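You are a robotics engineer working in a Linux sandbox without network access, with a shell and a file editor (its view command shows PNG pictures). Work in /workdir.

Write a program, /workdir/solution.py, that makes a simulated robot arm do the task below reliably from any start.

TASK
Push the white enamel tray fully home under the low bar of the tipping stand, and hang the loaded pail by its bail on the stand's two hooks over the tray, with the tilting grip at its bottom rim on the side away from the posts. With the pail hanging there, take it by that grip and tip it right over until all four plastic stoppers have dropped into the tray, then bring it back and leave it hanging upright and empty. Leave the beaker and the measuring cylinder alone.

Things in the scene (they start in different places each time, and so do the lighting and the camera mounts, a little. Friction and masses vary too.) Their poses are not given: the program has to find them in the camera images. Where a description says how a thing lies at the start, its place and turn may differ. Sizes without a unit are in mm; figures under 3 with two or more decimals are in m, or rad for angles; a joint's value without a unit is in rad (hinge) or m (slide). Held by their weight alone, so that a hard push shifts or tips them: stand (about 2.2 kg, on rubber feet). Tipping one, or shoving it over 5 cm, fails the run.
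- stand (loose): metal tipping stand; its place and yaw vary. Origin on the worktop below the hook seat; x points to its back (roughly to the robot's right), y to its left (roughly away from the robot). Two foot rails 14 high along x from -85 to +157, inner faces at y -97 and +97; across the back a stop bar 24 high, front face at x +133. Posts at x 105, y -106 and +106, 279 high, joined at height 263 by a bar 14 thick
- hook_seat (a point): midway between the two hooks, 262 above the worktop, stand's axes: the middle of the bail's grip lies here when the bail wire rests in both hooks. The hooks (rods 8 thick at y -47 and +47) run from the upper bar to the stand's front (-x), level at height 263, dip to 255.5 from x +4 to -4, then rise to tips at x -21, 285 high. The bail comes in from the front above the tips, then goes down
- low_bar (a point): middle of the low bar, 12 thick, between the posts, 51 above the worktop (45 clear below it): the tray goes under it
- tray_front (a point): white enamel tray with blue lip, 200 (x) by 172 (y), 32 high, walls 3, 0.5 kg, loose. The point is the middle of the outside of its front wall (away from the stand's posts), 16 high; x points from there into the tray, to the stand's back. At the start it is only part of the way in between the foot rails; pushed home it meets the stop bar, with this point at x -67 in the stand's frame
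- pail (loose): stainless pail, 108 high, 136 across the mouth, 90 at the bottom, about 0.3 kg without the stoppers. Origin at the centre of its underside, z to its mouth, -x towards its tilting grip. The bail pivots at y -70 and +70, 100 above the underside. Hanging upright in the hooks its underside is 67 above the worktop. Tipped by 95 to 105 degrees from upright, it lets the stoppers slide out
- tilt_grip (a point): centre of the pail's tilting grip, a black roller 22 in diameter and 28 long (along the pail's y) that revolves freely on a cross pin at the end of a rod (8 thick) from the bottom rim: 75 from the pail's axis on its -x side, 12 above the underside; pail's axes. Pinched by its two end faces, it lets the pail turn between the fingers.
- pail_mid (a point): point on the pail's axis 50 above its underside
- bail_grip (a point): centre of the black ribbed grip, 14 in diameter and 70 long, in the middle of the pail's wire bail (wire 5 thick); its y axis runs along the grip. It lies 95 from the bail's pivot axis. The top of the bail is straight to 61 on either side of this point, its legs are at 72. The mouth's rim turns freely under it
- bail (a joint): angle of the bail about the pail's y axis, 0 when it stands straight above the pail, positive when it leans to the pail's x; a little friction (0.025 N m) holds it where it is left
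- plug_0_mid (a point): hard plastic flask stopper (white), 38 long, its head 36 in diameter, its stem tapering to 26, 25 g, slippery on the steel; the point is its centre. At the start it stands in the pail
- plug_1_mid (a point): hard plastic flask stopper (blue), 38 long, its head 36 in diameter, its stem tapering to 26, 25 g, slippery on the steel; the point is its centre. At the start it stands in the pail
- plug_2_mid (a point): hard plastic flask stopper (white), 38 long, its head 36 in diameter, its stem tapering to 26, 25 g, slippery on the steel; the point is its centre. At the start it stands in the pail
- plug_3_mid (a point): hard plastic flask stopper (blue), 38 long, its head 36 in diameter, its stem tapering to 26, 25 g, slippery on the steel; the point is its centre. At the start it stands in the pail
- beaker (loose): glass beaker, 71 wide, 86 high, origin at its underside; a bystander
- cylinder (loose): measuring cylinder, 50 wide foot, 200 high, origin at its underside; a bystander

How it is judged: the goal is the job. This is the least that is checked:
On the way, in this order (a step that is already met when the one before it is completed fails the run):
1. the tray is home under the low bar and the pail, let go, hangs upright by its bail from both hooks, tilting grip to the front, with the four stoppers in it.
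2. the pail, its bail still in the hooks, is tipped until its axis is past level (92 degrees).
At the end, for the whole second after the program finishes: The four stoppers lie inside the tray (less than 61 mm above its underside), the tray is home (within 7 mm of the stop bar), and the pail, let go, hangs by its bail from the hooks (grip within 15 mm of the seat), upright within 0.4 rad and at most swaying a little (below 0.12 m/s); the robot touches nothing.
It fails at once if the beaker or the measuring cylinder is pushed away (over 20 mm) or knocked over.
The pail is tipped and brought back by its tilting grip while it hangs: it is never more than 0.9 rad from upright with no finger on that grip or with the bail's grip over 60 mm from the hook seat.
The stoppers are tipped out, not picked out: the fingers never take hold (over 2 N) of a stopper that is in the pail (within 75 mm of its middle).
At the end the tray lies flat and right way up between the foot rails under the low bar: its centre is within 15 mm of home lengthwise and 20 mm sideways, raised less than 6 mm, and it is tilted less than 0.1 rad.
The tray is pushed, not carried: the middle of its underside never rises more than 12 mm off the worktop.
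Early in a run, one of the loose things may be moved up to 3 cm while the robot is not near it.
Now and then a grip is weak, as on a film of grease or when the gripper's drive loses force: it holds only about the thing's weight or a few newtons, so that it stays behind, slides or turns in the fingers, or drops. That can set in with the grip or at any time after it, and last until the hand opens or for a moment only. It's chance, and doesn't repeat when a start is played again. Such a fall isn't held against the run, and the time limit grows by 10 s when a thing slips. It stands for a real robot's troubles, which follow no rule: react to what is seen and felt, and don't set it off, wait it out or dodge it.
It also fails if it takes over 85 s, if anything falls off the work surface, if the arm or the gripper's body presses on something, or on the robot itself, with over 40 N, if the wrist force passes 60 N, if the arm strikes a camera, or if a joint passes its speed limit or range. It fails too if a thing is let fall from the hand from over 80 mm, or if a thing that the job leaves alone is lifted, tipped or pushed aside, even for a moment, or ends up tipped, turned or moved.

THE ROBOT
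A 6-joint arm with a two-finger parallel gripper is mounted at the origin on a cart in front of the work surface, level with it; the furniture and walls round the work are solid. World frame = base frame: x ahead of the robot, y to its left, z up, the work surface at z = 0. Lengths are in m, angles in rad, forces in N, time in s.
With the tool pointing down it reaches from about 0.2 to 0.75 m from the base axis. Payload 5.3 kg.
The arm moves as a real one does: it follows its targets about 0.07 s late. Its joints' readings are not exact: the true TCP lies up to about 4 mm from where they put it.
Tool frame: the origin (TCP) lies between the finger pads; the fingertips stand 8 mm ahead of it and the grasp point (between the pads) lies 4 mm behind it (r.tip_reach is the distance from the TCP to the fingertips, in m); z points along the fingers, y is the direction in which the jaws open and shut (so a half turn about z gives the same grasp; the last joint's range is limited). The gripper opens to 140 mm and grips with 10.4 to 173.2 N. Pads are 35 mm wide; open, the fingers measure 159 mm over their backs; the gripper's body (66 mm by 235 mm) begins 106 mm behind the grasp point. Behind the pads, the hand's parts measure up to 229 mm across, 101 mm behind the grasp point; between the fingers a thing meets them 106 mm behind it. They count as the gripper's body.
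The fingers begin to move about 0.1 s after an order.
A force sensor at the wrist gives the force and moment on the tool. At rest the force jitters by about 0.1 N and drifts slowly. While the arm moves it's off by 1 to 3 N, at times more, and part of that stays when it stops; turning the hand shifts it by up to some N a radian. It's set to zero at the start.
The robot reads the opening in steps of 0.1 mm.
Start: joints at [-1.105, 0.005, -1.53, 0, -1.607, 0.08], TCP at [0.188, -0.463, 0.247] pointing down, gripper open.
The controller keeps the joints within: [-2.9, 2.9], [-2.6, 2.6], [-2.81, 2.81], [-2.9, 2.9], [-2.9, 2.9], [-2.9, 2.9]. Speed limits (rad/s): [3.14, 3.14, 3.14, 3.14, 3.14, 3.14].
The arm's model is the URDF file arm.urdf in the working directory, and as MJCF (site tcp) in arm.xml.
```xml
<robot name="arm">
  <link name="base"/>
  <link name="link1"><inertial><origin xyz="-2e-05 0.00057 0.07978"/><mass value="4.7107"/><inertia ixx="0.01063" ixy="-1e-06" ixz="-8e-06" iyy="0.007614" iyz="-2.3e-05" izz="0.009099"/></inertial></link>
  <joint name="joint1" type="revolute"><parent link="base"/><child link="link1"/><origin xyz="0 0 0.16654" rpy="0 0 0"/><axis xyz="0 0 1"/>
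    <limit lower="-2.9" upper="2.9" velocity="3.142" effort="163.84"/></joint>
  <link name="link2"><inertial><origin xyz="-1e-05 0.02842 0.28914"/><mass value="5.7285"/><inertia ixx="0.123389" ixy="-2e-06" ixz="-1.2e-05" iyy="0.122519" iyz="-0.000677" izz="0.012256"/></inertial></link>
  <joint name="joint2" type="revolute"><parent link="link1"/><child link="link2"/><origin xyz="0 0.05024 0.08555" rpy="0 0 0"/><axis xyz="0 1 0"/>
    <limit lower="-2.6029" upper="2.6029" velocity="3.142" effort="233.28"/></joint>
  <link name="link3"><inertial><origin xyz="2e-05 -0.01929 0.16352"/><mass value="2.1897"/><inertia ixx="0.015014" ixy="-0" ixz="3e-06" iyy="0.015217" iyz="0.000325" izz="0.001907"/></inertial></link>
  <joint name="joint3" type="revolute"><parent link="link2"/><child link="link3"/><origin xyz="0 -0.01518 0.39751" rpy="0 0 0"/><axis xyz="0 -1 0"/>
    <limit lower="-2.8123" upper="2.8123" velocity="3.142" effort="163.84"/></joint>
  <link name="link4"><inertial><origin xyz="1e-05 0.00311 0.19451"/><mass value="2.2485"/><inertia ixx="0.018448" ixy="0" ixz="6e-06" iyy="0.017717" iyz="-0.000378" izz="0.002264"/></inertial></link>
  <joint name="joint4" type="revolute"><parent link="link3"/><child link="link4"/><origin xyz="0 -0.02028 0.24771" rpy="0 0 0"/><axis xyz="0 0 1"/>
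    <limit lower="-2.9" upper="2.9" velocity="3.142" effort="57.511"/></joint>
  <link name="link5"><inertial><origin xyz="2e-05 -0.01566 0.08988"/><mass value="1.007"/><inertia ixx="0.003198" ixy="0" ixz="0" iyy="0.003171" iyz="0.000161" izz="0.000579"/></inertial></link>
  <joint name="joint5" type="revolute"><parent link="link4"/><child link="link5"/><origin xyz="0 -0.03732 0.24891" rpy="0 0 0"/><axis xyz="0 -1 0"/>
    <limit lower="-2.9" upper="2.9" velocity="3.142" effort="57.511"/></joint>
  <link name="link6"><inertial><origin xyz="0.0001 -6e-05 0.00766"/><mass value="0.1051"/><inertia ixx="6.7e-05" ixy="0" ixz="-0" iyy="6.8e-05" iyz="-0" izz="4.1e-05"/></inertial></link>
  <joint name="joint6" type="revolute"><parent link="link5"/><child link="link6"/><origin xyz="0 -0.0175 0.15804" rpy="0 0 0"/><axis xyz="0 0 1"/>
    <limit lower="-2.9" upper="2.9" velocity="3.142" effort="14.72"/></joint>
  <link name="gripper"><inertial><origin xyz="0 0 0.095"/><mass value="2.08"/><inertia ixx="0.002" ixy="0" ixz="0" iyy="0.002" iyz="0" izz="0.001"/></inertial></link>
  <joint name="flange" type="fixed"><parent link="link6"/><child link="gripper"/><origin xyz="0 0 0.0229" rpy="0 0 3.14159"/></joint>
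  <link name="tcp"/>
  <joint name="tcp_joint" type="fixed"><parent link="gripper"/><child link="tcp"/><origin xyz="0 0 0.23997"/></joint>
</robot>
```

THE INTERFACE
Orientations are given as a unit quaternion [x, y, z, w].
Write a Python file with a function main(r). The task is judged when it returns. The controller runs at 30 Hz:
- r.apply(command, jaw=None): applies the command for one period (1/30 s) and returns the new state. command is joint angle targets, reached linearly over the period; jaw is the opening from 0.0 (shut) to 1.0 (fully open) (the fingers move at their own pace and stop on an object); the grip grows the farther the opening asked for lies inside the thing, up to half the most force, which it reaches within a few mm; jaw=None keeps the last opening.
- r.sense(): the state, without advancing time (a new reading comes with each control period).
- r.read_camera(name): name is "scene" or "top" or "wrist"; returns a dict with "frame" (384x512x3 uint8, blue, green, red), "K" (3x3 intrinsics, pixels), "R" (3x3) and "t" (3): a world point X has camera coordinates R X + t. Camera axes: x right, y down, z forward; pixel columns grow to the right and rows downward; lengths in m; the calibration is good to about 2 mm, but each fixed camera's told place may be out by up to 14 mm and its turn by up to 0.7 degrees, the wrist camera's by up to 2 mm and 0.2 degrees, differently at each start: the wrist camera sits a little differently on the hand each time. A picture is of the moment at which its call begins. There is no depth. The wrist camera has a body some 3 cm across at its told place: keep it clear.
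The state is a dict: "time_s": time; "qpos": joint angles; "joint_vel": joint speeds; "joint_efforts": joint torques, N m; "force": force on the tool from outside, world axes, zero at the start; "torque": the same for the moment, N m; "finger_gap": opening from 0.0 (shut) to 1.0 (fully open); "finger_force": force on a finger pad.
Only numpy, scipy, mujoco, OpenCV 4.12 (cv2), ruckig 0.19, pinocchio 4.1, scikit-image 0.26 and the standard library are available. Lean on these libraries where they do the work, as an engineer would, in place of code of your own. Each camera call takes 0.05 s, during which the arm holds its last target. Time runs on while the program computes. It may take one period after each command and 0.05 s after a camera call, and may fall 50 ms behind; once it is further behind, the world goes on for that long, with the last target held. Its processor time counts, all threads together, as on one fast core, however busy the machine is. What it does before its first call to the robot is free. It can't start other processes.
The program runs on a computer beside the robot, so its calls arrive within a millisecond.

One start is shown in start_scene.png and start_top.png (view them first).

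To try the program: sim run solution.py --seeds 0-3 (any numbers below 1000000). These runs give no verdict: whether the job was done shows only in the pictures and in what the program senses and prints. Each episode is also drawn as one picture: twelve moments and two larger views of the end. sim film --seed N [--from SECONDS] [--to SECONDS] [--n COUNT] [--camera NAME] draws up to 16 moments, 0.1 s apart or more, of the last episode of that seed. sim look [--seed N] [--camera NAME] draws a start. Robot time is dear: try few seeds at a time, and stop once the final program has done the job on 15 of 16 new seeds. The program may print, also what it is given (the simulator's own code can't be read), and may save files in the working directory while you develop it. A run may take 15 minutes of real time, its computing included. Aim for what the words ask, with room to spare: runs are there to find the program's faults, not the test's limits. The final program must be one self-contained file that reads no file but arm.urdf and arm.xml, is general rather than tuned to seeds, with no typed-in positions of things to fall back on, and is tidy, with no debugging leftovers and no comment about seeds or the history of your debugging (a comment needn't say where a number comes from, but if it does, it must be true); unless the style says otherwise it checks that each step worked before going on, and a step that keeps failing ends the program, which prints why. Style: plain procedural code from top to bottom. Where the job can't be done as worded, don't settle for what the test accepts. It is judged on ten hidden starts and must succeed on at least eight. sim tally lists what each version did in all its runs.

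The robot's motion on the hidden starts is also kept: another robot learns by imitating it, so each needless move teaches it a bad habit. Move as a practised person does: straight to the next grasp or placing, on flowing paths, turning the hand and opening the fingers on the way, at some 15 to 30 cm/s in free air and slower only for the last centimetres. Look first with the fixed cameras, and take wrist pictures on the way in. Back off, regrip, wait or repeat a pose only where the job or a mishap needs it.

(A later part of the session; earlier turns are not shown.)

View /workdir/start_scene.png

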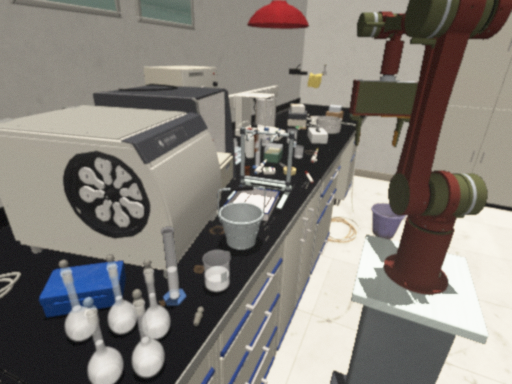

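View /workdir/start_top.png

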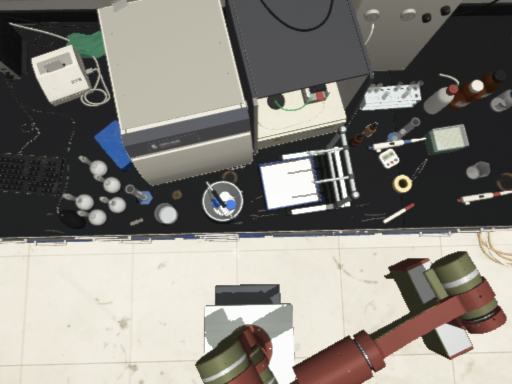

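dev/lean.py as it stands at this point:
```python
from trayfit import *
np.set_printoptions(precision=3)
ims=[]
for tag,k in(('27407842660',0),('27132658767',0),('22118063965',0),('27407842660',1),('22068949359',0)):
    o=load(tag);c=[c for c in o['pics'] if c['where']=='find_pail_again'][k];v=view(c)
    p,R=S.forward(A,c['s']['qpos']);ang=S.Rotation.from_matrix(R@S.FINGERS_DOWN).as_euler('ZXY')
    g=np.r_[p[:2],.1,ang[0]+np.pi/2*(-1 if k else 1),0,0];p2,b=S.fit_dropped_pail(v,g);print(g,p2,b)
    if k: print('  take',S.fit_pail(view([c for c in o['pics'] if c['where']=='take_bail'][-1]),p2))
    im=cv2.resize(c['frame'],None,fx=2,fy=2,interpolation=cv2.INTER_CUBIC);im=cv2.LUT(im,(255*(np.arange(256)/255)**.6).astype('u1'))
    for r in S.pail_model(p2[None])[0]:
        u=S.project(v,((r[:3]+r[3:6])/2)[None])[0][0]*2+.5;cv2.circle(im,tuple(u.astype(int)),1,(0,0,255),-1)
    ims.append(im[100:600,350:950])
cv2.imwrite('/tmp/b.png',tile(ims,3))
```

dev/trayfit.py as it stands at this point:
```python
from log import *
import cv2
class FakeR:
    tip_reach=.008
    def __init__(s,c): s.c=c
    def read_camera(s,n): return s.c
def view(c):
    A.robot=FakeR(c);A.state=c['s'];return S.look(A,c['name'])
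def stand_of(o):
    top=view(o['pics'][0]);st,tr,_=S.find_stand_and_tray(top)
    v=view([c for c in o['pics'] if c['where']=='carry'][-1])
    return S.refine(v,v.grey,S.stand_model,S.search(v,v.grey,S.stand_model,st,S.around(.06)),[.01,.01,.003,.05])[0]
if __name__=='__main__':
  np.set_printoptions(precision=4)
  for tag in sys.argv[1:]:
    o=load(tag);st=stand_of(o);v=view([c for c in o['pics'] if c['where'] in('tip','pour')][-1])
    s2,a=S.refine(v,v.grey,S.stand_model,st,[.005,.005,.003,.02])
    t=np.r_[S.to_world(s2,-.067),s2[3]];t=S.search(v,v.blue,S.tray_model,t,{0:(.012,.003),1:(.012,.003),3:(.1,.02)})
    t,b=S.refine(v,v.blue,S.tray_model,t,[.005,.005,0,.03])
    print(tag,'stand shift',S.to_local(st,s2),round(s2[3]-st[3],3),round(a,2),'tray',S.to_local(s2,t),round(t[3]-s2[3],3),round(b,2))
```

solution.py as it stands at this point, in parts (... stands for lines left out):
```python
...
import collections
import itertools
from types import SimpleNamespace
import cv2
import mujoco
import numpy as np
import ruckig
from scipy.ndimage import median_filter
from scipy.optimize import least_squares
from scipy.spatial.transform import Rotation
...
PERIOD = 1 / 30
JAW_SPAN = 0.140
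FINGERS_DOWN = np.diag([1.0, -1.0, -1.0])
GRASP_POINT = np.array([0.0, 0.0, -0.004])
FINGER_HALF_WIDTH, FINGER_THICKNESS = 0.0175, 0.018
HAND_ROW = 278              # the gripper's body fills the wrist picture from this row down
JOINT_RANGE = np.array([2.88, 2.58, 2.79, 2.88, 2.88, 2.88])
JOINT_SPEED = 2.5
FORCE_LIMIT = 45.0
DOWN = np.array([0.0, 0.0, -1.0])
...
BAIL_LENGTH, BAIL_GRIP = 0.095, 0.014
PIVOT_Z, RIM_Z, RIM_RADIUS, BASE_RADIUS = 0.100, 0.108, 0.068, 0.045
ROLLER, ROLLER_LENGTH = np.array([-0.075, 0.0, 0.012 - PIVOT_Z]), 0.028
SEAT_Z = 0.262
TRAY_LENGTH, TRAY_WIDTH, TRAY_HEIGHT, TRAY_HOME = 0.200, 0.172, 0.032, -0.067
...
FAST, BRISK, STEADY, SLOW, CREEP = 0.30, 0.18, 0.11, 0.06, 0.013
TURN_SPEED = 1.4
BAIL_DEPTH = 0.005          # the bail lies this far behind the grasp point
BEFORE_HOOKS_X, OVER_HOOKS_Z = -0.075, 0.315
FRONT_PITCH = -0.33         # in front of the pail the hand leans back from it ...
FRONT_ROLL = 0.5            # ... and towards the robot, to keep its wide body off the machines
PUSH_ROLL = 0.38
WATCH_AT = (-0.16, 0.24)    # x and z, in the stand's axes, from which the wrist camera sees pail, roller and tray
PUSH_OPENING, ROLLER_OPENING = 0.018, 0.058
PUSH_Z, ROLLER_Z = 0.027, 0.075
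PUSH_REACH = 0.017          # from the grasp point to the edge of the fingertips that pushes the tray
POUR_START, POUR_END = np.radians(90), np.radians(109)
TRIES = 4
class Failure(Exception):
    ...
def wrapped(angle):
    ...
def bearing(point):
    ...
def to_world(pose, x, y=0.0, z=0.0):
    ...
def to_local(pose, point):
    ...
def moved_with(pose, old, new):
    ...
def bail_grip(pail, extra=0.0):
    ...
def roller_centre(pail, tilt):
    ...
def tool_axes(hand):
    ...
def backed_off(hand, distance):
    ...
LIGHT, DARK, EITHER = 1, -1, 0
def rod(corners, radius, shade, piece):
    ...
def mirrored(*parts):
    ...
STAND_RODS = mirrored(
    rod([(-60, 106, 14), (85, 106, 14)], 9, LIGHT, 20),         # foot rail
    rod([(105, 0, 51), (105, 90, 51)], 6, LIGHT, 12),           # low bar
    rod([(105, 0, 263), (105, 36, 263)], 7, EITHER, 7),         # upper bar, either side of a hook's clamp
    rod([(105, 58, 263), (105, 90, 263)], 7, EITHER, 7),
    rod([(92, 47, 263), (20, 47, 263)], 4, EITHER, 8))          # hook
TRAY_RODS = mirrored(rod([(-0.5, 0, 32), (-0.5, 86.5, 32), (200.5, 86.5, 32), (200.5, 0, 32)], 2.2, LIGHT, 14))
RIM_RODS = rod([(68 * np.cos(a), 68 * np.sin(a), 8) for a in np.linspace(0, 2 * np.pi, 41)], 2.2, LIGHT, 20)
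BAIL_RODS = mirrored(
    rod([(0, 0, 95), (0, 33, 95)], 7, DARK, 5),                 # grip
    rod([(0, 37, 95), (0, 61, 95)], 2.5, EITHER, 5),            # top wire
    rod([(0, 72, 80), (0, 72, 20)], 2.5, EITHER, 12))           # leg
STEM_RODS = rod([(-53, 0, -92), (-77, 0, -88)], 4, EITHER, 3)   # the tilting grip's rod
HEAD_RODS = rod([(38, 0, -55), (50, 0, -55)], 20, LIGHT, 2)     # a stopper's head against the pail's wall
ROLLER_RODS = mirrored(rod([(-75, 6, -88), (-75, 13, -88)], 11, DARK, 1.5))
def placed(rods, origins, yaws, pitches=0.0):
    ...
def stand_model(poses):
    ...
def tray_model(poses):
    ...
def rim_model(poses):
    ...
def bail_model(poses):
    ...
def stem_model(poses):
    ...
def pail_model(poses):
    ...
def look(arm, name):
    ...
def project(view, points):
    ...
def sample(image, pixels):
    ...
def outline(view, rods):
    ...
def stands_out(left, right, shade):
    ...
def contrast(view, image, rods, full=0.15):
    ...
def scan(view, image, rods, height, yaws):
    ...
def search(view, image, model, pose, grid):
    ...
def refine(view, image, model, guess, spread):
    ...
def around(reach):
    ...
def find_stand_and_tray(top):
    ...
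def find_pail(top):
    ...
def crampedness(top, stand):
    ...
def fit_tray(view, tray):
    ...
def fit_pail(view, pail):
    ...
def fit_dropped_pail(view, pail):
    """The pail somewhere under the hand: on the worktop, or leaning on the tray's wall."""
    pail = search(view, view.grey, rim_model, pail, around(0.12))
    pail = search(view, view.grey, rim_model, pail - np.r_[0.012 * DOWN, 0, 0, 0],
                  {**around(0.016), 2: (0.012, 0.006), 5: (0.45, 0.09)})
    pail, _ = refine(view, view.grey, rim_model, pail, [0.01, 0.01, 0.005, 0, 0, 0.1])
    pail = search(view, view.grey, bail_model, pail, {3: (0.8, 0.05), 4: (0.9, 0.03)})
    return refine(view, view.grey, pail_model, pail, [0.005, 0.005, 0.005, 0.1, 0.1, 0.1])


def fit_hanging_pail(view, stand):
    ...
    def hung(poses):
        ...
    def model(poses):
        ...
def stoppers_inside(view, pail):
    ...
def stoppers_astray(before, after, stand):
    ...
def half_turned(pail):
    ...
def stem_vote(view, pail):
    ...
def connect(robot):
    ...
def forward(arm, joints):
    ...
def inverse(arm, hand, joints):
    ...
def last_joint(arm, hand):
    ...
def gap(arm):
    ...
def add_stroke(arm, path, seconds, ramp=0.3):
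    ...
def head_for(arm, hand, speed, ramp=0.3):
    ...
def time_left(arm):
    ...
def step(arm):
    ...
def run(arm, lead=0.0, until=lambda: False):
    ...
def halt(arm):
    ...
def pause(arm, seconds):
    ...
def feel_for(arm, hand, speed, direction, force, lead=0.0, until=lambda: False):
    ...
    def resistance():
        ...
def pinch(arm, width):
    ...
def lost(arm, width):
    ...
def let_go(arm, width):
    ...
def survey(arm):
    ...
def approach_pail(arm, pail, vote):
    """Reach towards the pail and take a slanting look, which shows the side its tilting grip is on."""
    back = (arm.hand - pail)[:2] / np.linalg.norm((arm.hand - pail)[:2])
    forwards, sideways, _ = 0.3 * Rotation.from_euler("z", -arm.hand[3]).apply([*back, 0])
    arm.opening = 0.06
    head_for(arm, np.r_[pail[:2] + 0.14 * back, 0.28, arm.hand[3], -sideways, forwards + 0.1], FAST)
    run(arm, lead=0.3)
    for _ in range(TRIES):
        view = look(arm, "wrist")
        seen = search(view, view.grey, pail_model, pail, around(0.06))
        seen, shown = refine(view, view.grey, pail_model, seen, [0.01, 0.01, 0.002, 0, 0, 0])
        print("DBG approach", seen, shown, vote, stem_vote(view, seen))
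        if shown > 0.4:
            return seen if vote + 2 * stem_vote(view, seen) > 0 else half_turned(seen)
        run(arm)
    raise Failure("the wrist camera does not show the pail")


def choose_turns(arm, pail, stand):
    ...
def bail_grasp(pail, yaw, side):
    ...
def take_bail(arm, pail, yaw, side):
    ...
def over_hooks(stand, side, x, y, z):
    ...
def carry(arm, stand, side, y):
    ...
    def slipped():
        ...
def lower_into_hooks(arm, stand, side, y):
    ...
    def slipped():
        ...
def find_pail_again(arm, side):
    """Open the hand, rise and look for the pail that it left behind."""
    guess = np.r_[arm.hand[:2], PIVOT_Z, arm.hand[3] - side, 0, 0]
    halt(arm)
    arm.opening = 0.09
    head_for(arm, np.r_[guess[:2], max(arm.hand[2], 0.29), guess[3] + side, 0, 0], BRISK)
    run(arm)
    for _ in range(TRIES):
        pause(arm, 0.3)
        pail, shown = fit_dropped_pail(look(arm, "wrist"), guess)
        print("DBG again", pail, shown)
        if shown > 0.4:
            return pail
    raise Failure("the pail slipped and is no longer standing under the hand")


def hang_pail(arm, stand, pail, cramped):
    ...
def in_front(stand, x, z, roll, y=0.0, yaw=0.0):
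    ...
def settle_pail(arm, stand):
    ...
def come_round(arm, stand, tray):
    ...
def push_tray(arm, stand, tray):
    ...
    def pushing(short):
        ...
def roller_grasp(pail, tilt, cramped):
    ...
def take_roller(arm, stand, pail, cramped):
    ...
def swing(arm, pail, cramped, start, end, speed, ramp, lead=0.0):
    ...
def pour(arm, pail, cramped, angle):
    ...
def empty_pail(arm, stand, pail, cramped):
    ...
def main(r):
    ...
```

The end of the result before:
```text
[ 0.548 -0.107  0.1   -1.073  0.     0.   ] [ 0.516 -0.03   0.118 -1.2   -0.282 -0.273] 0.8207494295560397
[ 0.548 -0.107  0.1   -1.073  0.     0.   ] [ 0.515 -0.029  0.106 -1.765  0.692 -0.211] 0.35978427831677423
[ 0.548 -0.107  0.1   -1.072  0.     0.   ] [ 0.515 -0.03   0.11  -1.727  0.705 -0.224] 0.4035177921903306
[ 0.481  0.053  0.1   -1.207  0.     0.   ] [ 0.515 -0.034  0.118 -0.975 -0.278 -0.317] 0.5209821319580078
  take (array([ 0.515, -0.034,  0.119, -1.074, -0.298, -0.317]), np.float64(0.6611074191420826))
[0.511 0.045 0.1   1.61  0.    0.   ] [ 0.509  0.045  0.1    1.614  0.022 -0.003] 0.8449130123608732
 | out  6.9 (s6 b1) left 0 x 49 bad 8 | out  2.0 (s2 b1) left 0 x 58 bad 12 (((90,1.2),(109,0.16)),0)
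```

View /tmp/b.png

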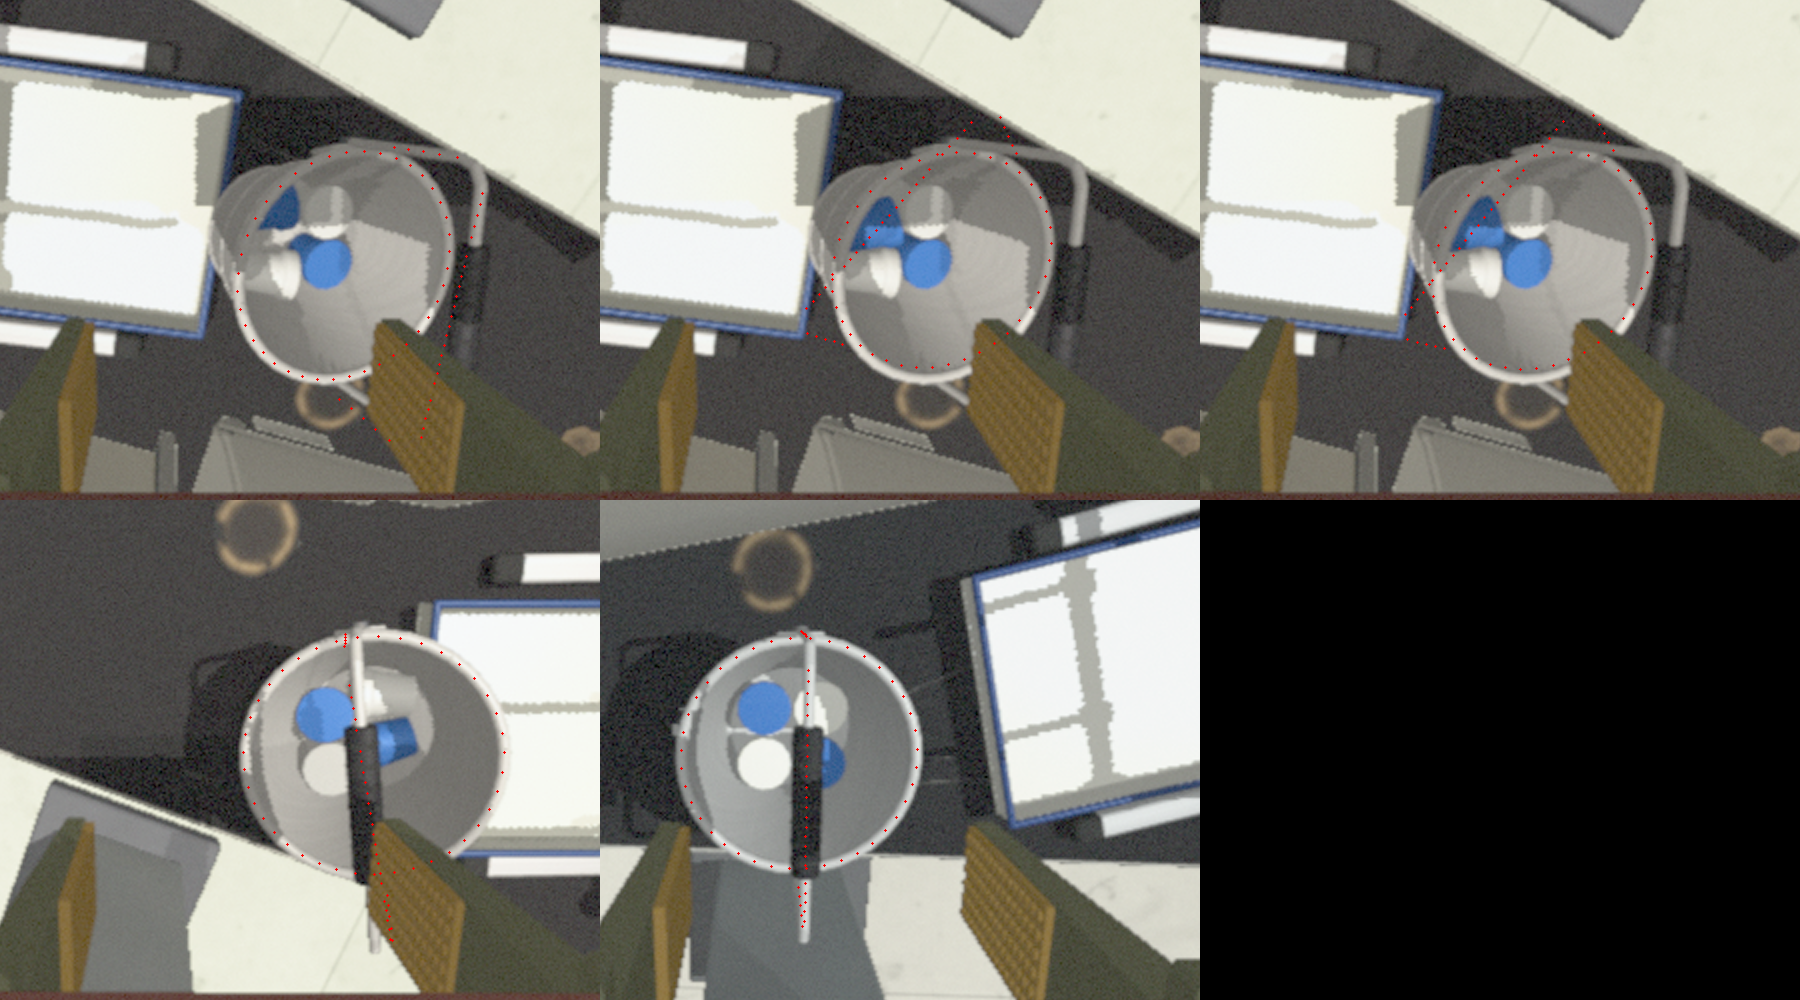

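```bash
cd /workdir && python3 - <<'E'
s=open('solution.py').read()
def rep(a,b):
    global s
    assert s.count(a)==1,(s.count(a),a)
    s=s.replace(a,b)
rep("{**around(0.016), 2: (0.012, 0.006), 5: (0.45, 0.09)})","{0: (0.012, 0.002), 1: (0.012, 0.002), 2: (0.012, 0.006), 5: (0.4, 0.1)})")
rep("    pail = search(view, view.grey, bail_model, pail, {3: (0.8, 0.05), 4: (0.9, 0.03)})","    pail = search(view, view.grey, bail_model, pail[[0, 1, 2, 3, 5, 5]], {3: (0.4, 0.05), 4: (0.42, 0.03)})")
rep("if shown > 0.4:\n            return pail\n    raise Failure(\"the pail slipped","if shown > 0.35:\n            return pail\n    raise Failure(\"the pail slipped")
open('solution.py','w').write(s)
E
cd dev; python3 lean.py; cat /tmp/p3.txt
```

```text
[ 0.548 -0.107  0.1   -1.073  0.     0.   ] [ 0.516 -0.029  0.117 -1.073 -0.364 -0.263] 0.7637611964963517
[ 0.548 -0.107  0.1   -1.073  0.     0.   ] [ 0.516 -0.03   0.118 -1.197 -0.287 -0.273] 0.8042652423565204
[ 0.548 -0.107  0.1   -1.072  0.     0.   ] [ 0.515 -0.031  0.119 -1.214 -0.278 -0.272] 0.7844582323758107
[ 0.481  0.053  0.1   -1.207  0.     0.   ] [ 0.515 -0.034  0.118 -0.979 -0.279 -0.329] 0.5273690032958984
  take (array([ 0.515, -0.034,  0.119, -1.074, -0.297, -0.329]), np.float64(0.6648823182974288))
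[0.511 0.045 0.1   1.61  0.    0.   ] [ 0.509  0.045  0.1    1.616  0.023 -0.004] 0.8474467029310253
 | out  6.9 (s6 b1) left 0 x 49 bad 8 | out  2.0 (s2 b1) left 0 x 58 bad 12 (((90,1.2),(109,0.16)),0)
 | out  5.6 (s5 b2) left 0 x 38 bad 8 | out  2.4 (s2 b1) left 0 x 56 bad 12 (((84,1.2),(109,0.16)),0)
```

```bash
cd /workdir/dev; python3 - <<'E'
from trayfit import *
seen=set()
for f in sorted(glob.glob('/workdir/data/run_*.pkl')):
    o=load(f[-15:-4]);cs=[c for c in o['pics'] if c['where']=='approach_pail'];tk=[c for c in o['pics'] if c['where']=='take_bail']
    if not cs: continue
    top=view(o['pics'][0]);p,_=S.find_pail(top);key=tuple(p[:2].round(2))
    if key in seen: continue
    seen.add(key);v=view(cs[0]);q=S.search(v,v.grey,S.pail_model,p,S.around(.06));q,a=S.refine(v,v.grey,S.pail_model,q,[.01,.01,.002,0,0,0])
    v2=view(tk[0]);q2,b=S.fit_pail(v2,q)
    t,w,k=S.stem_vote(top,p),S.stem_vote(v,q),S.stem_vote(v2,q2);sg=np.sign(t+2*w)
    print(f[-15:-4],'yaw %.2f'%S.wrapped(p[3]+(sg<0)*np.pi),'top %.1f wrist %.1f take %.1f total %.1f shown %.2f %.2f'%(t*sg,w*sg,k*sg,sg*(t+2*w),a,b),'dyaw %.2f dlean %.2f'%(q2[3]-p[3],q2[4]-p[4]))
E
```

```text
19444189799 yaw -0.39 top 2.9 wrist 3.9 take -0.1 total 10.6 shown 0.88 0.83 dyaw 0.00 dlean -0.01
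19685929741 yaw -0.89 top 0.3 wrist 2.6 take 2.7 total 5.5 shown 0.35 0.71 dyaw 0.01 dlean -0.00
19686238570 yaw -0.34 top -1.0 wrist 1.0 take -0.3 total 0.9 shown 0.75 0.83 dyaw 0.03 dlean -0.00
19686328765 yaw -1.69 top 1.3 wrist 2.4 take -0.0 total 6.1 shown 0.54 0.76 dyaw -0.02 dlean 0.01
19686337710 yaw 1.22 top 2.5 wrist 5.2 take 2.6 total 12.9 shown 0.65 0.65 dyaw 0.01 dlean -0.01
19867116841 yaw -1.33 top 0.9 wrist 1.7 take 0.0 total 4.2 shown 0.83 0.86 dyaw -0.01 dlean 0.01
19867395627 yaw -1.57 top 0.9 wrist 2.5 take 0.0 total 5.9 shown 0.81 0.74 dyaw -0.02 dlean -0.00
19867612462 yaw -2.65 top 1.7 wrist 1.7 take -0.0 total 5.2 shown 0.51 0.73 dyaw -0.00 dlean 0.01
20965521413 yaw -1.86 top 0.7 wrist 2.4 take -0.0 total 5.4 shown 0.60 0.71 dyaw 0.04 dlean -0.02
21429395936 yaw -1.43 top 1.0 wrist 2.6 take -0.0 total 6.2 shown 0.84 0.80 dyaw 0.00 dlean 0.00
21465183200 yaw -1.05 top 0.3 wrist 2.8 take 0.0 total 5.9 shown 0.40 0.70 dyaw 0.01 dlean -0.00
21915142680 yaw -0.96 top 0.0 wrist 2.7 take 0.0 total 5.4 shown 0.49 0.75 dyaw -0.07 dlean -0.00
21915615538 yaw 0.20 top 2.3 wrist 1.0 take 2.5 total 4.3 shown 0.52 0.83 dyaw -0.00 dlean -0.00
22068945887 yaw 2.95 top 1.3 wrist 0.5 take 0.3 total 2.3 shown 0.65 0.88 dyaw -0.02 dlean -0.00
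22068949359 yaw -1.54 top 0.7 wrist 2.6 take 0.0 total 5.8 shown 0.72 0.89 dyaw 0.01 dlean 0.00
22118063965 yaw -0.58 top 1.8 wrist 2.6 take 0.0 total 7.0 shown 0.84 0.89 dyaw 0.00 dlean 0.01
22123932659 yaw -1.86 top -0.9 wrist 1.8 take -0.0 total 2.7 shown 0.84 0.74 dyaw 0.02 dlean -0.01
27133084156 yaw -1.05 top 0.2 wrist 2.7 take 0.0 total 5.6 shown 0.48 0.70 dyaw 0.07 dlean 0.02
```

```bash
cd /workdir/dev; python3 - <<'E'
from trayfit import *
ims=[]
for tag in('19686238570','22068945887','22123932659','21465183200','19685929741'):
    o=load(tag);cs=[c for c in o['pics'] if c['where']=='approach_pail'];tk=[c for c in o['pics'] if c['where']=='take_bail']
    top=view(o['pics'][0]);p,_=S.find_pail(top);v=view(cs[0]);q=S.search(v,v.grey,S.pail_model,p,S.around(.06));q,a=S.refine(v,v.grey,S.pail_model,q,[.01,.01,.002,0,0,0])
    v2=view(tk[0]);q2,b=S.fit_pail(v2,q);sg=S.stem_vote(top,p)+2*S.stem_vote(v,q)
    for c,vv,pp,k in((o['pics'][0],top,p,6),(cs[0],v,q,2.4),(tk[0],v2,q2,2)):
        if sg<0: pp=S.half_turned(pp)
        im=cv2.resize(c['frame'],None,fx=k,fy=k,interpolation=cv2.INTER_CUBIC);im=cv2.LUT(im,(255*(np.arange(256)/255)**.6).astype('u1'))
        for R,col in((S.pail_model(pp[None])[0],(0,255,255)),(S.stem_model(pp[None])[0][::2],(0,255,0)),(S.stem_model(S.half_turned(pp)[None])[0][::2],(0,0,255))):
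          for r in R:
            u=(S.project(vv,((r[:3]+r[3:6])/2)[None])[0][0]+.5)*k-.5;cv2.circle(im,tuple(u.astype(int)),1,col,-1)
        u=S.project(vv,(pp[:3]-[0,0,.04])[None])[0][0]*k;ims.append(cv2.getRectSubPix(im,(400,400),tuple(map(float,u))))
cv2.imwrite('/tmp/b.png',tile([ims[3*j+i] for i in range(3) for j in range(5)],5))
E
```

View /tmp/b.png

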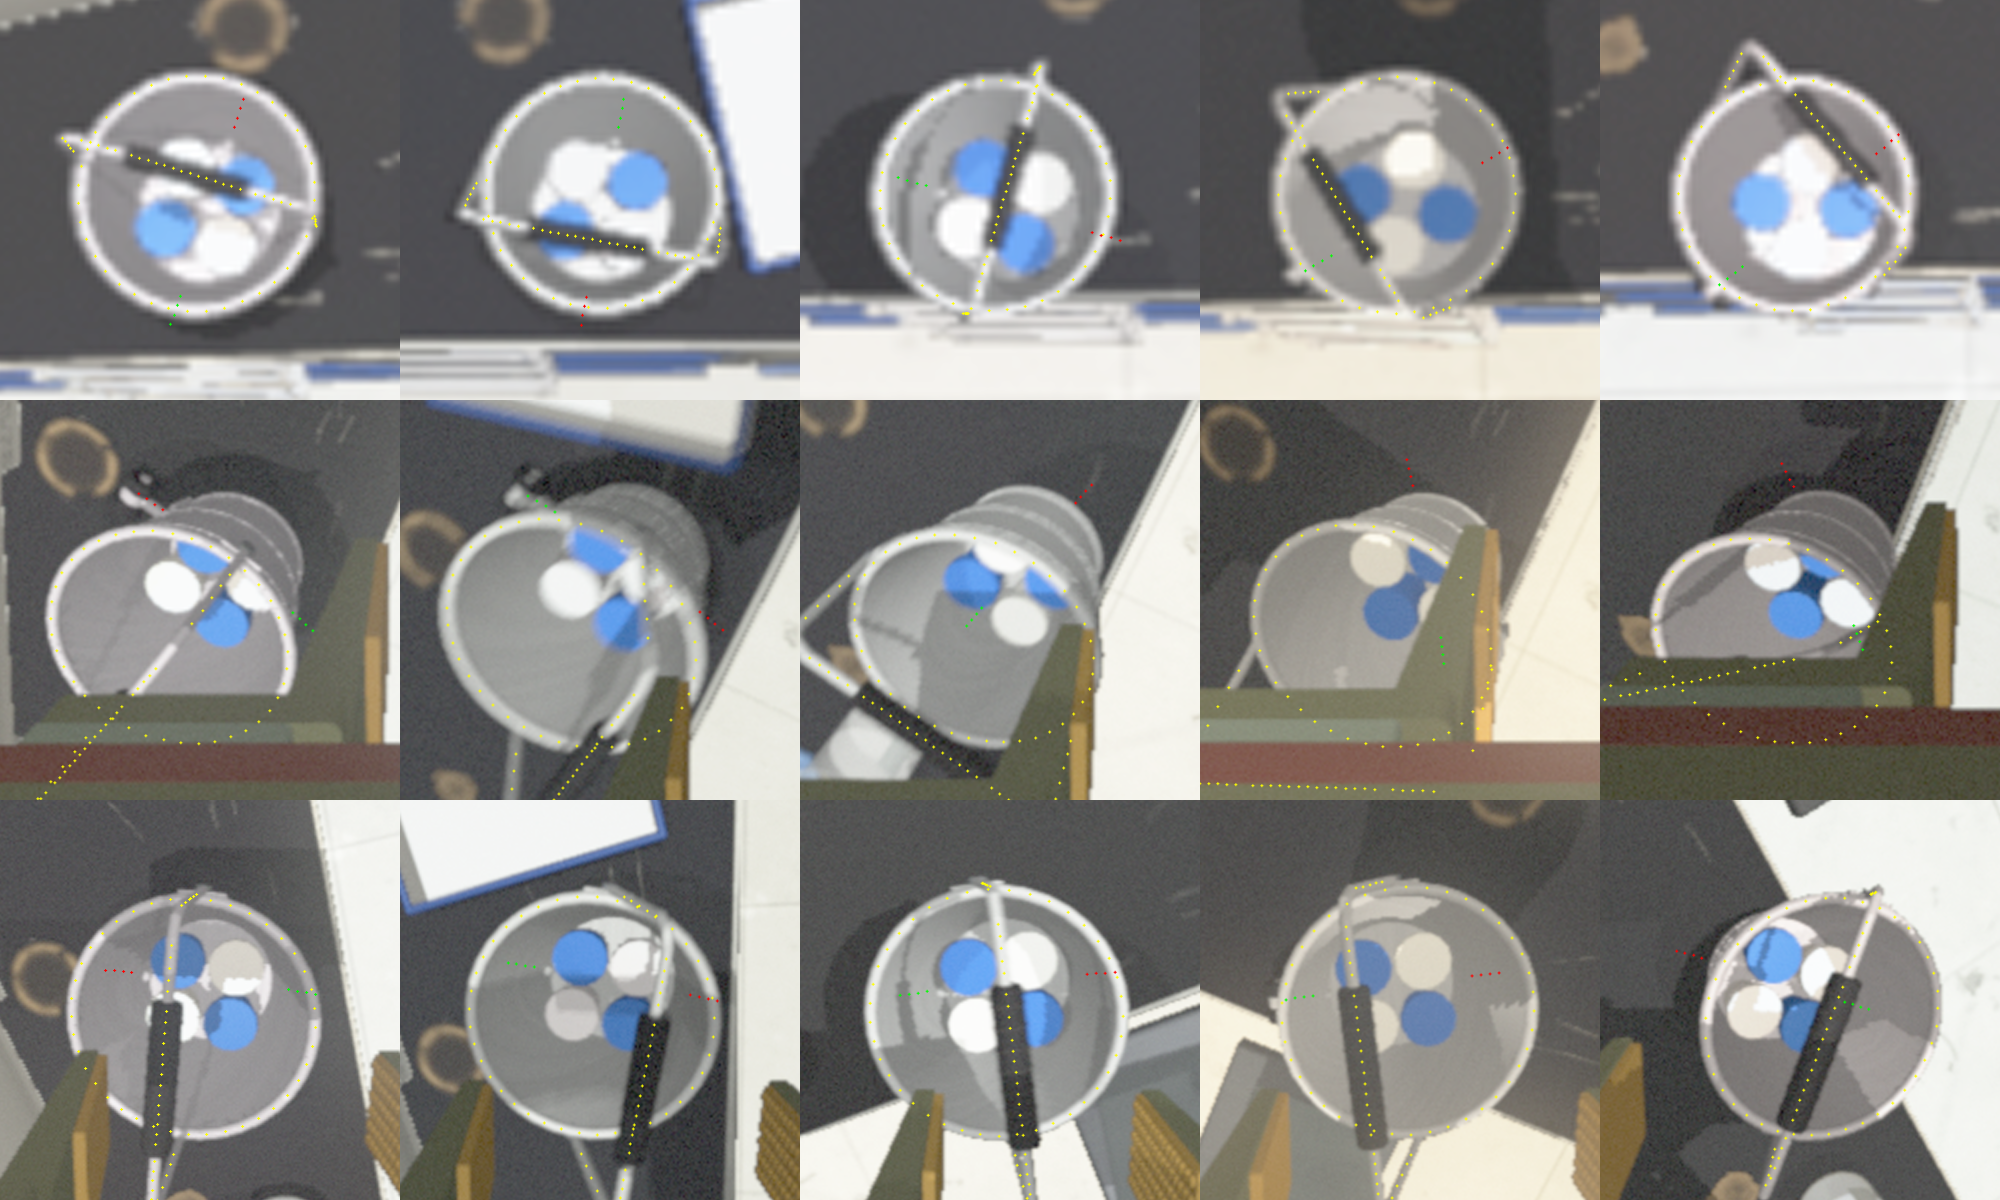

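```bash
cd /workdir/dev; cat > stem.py <<'E'
from trayfit import *
from solution import *
np.set_printoptions(precision=2,linewidth=220)
def prof(view,pail):
    out=[]
    for pose in(pail,half_turned(pail)):
        shifted=np.array([np.r_[to_world(pose,0,y),pose[3:]] for y in np.arange(-.006,.0061,.0015)])
        stems=stem_model(shifted);middle=(stems[...,0:3]+stems[...,3:6])/2
        shown=contrast(view,view.grey,stems,full=1.)
        for height in np.linspace(0.03,RIM_Z,5):
            on_ray=middle+(view.eye-middle)*(height-middle[...,2:])/(view.eye[2]-middle[...,2:])
            wall=np.interp(height,[0,RIM_Z],[BASE_RADIUS,RIM_RADIUS+.003])
            shown[np.linalg.norm(on_ray[...,:2]-pose[:2],axis=-1)<wall]=np.nan
        k=np.nansum(shown,1).argmax();out.append((k-4,shown[k]))
    return out
D=[];seen=set()
for f in sorted(glob.glob('/workdir/data/run_*.pkl')):
    tag=f[-15:-4];o=load(tag);cs=[c for c in o['pics'] if c['where']=='approach_pail']
    if not cs: continue
    top=view(o['pics'][0]);p,_=find_pail(top);key=tuple(p[:2].round(2))
    if key in seen: continue
    seen.add(key);v=view(cs[0]);q=search(v,v.grey,pail_model,p,around(.06));q,a=refine(v,v.grey,pail_model,q,[.01,.01,.002,0,0,0])
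    if (stem_vote(top,p)+2*stem_vote(v,q)<0)!=(tag=='19686238570'): p,q=half_turned(p),half_turned(q)
    D.append((tag,top,p,v,q))
    for n,(vv,pp) in(('top',(top,p)),('wri',(v,q))):
        (k,a),(j,b)=prof(vv,pp);print(tag[-5:],n,'yaw %5.2f'%pp[3],'TRUE %2d'%k,a,'   FALSE %2d'%j,b)
pickle.dump(D,open('/tmp/stem.pkl','wb'))
E
python3 stem.py
```

```text
89799 top yaw -0.39 TRUE  1 [ nan  nan  nan 0.31 0.52 0.64 0.69 0.68]    FALSE -4 [nan nan nan nan nan nan nan nan]
89799 wri yaw -0.39 TRUE  2 [ nan  nan 0.44 0.63 0.76  nan  nan  nan]    FALSE -3 [ nan  nan 0.01 0.   0.01 0.01 0.02 0.03]
29741 top yaw -0.89 TRUE -4 [ nan  nan  nan  nan  nan  nan  nan 0.01]    FALSE -4 [nan nan nan nan nan nan nan  0.]
29741 wri yaw -0.89 TRUE -4 [nan nan nan nan nan nan nan nan]    FALSE -2 [0.02 0.05 0.04 0.03 0.   0.01 0.01 0.  ]
38570 top yaw  2.80 TRUE -4 [nan nan nan nan nan nan nan nan]    FALSE -4 [ nan  nan  nan  nan 0.   0.   0.   0.03]
38570 wri yaw  2.80 TRUE -3 [ nan 0.38 0.71 0.84 1.   0.88 0.74 0.68]    FALSE -4 [ 0. nan nan nan nan nan nan nan]
28765 top yaw -1.69 TRUE -4 [nan nan nan nan nan nan nan nan]    FALSE  4 [ nan  nan  nan  nan 0.   0.   0.09 0.01]
28765 wri yaw -1.69 TRUE -4 [nan nan nan nan nan nan nan nan]    FALSE  2 [0.01 0.02 0.   0.02 0.   0.08 0.04 0.02]
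37710 top yaw  1.22 TRUE  0 [ nan  nan  nan 0.11 0.37 0.64 0.63 0.65]    FALSE -4 [nan nan nan nan nan nan nan nan]
37710 wri yaw  1.22 TRUE  0 [0.65 0.83 0.8  0.71 0.73 0.89 0.93 0.9 ]    FALSE -4 [nan nan nan nan nan nan nan nan]
16841 top yaw -1.33 TRUE  1 [ nan  nan  nan  nan  nan  nan 0.24 0.46]    FALSE -4 [nan nan nan nan nan nan nan nan]
16841 wri yaw -1.33 TRUE -4 [nan nan nan nan nan nan nan nan]    FALSE -1 [0.04 0.01 0.02 0.04 0.16 0.04 0.08 0.15]
95627 top yaw -1.57 TRUE -4 [nan nan nan nan nan nan nan nan]    FALSE  2 [ nan  nan  nan  nan  nan 0.   0.   0.07]
95627 wri yaw -1.57 TRUE -4 [nan nan nan nan nan nan nan nan]    FALSE -2 [0.01 0.11 0.02 0.02 0.02 0.   0.   0.02]
12462 top yaw -2.65 TRUE -4 [nan nan nan nan nan nan nan nan]    FALSE  4 [ nan  nan  nan 0.11 0.05 0.02 0.01 0.  ]
12462 wri yaw -2.65 TRUE -4 [nan nan nan nan nan nan nan nan]    FALSE  1 [ nan  nan  nan 0.01 0.04 0.03 0.02 0.  ]
21413 top yaw -1.86 TRUE -4 [nan nan nan nan nan nan nan nan]    FALSE  2 [ nan  nan  nan  nan  nan 0.   0.   0.15]
21413 wri yaw -1.86 TRUE -4 [nan nan nan nan nan nan nan nan]    FALSE -4 [0.   0.02 0.02 0.03 0.02 0.05 0.05 0.02]
95936 top yaw -1.43 TRUE -4 [nan nan nan nan nan nan nan nan]    FALSE -4 [nan nan nan nan nan  0.  0.  0.]
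95936 wri yaw -1.43 TRUE -4 [nan nan nan nan nan nan nan nan]    FALSE -3 [0.02 0.07 0.01 0.04 0.   0.07 0.02 0.03]
83200 top yaw -1.05 TRUE -2 [ nan  nan  nan  nan  nan  nan  nan 0.01]    FALSE -4 [nan nan nan nan nan nan nan  0.]
83200 wri yaw -1.05 TRUE -4 [nan nan nan nan nan nan nan nan]    FALSE -4 [0.01 0.03 0.   0.   0.   0.   0.   0.02]
42680 top yaw -0.96 TRUE  4 [ nan  nan  nan  nan  nan  nan  nan 0.25]    FALSE -4 [nan nan nan nan nan nan nan  0.]
42680 wri yaw -0.96 TRUE -4 [nan nan nan nan nan nan nan nan]    FALSE  1 [0.01 0.04 0.   0.   0.03 0.03 0.   0.04]
15538 top yaw  0.20 TRUE  0 [ nan  nan  nan 0.18 0.29 0.33 0.42 0.51]    FALSE -4 [nan nan nan nan nan nan nan nan]
15538 wri yaw  0.20 TRUE  2 [ nan  nan  nan  nan  nan  nan 0.94 1.  ]    FALSE -4 [nan nan nan nan nan nan nan nan]
45887 top yaw  2.95 TRUE -4 [nan nan nan nan nan nan nan nan]    FALSE  2 [ nan  nan  nan  nan 0.   0.05 0.   0.  ]
45887 wri yaw  2.95 TRUE -3 [ nan  nan  nan  nan 0.   0.   0.22 0.58]    FALSE  2 [ nan  nan 0.   0.01 0.03 0.05 0.04 0.03]
49359 top yaw -1.54 TRUE -4 [nan nan nan nan nan nan nan nan]    FALSE -4 [nan nan nan nan nan nan nan  0.]
49359 wri yaw -1.54 TRUE -4 [nan nan nan nan nan nan nan nan]    FALSE -1 [0.04 0.01 0.01 0.   0.   0.   0.06 0.  ]
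63965 top yaw -0.58 TRUE  1 [ nan  nan  nan 0.04 0.21 0.58 0.7  0.75]    FALSE -4 [nan nan nan nan nan nan nan nan]
63965 wri yaw -0.58 TRUE -4 [nan nan nan nan nan nan nan nan]    FALSE  1 [0.03 0.02 0.02 0.01 0.03 0.   0.   0.  ]
32659 top yaw -1.86 TRUE -4 [nan nan nan nan nan nan nan nan]    FALSE  0 [ nan  nan  nan  nan 0.12 0.21 0.31 0.28]
32659 wri yaw -1.86 TRUE -4 [nan nan nan nan nan nan nan nan]    FALSE -1 [0.06 0.03 0.   0.   0.02 0.09 0.12 0.14]
84156 top yaw -1.05 TRUE -2 [ nan  nan  nan  nan  nan 0.02 0.25 0.43]    FALSE -4 [nan nan nan nan nan nan nan nan]
84156 wri yaw -1.05 TRUE -4 [nan nan nan nan nan nan nan nan]    FALSE -2 [0.04 0.   0.   0.03 0.03 0.01 0.   0.  ]
```

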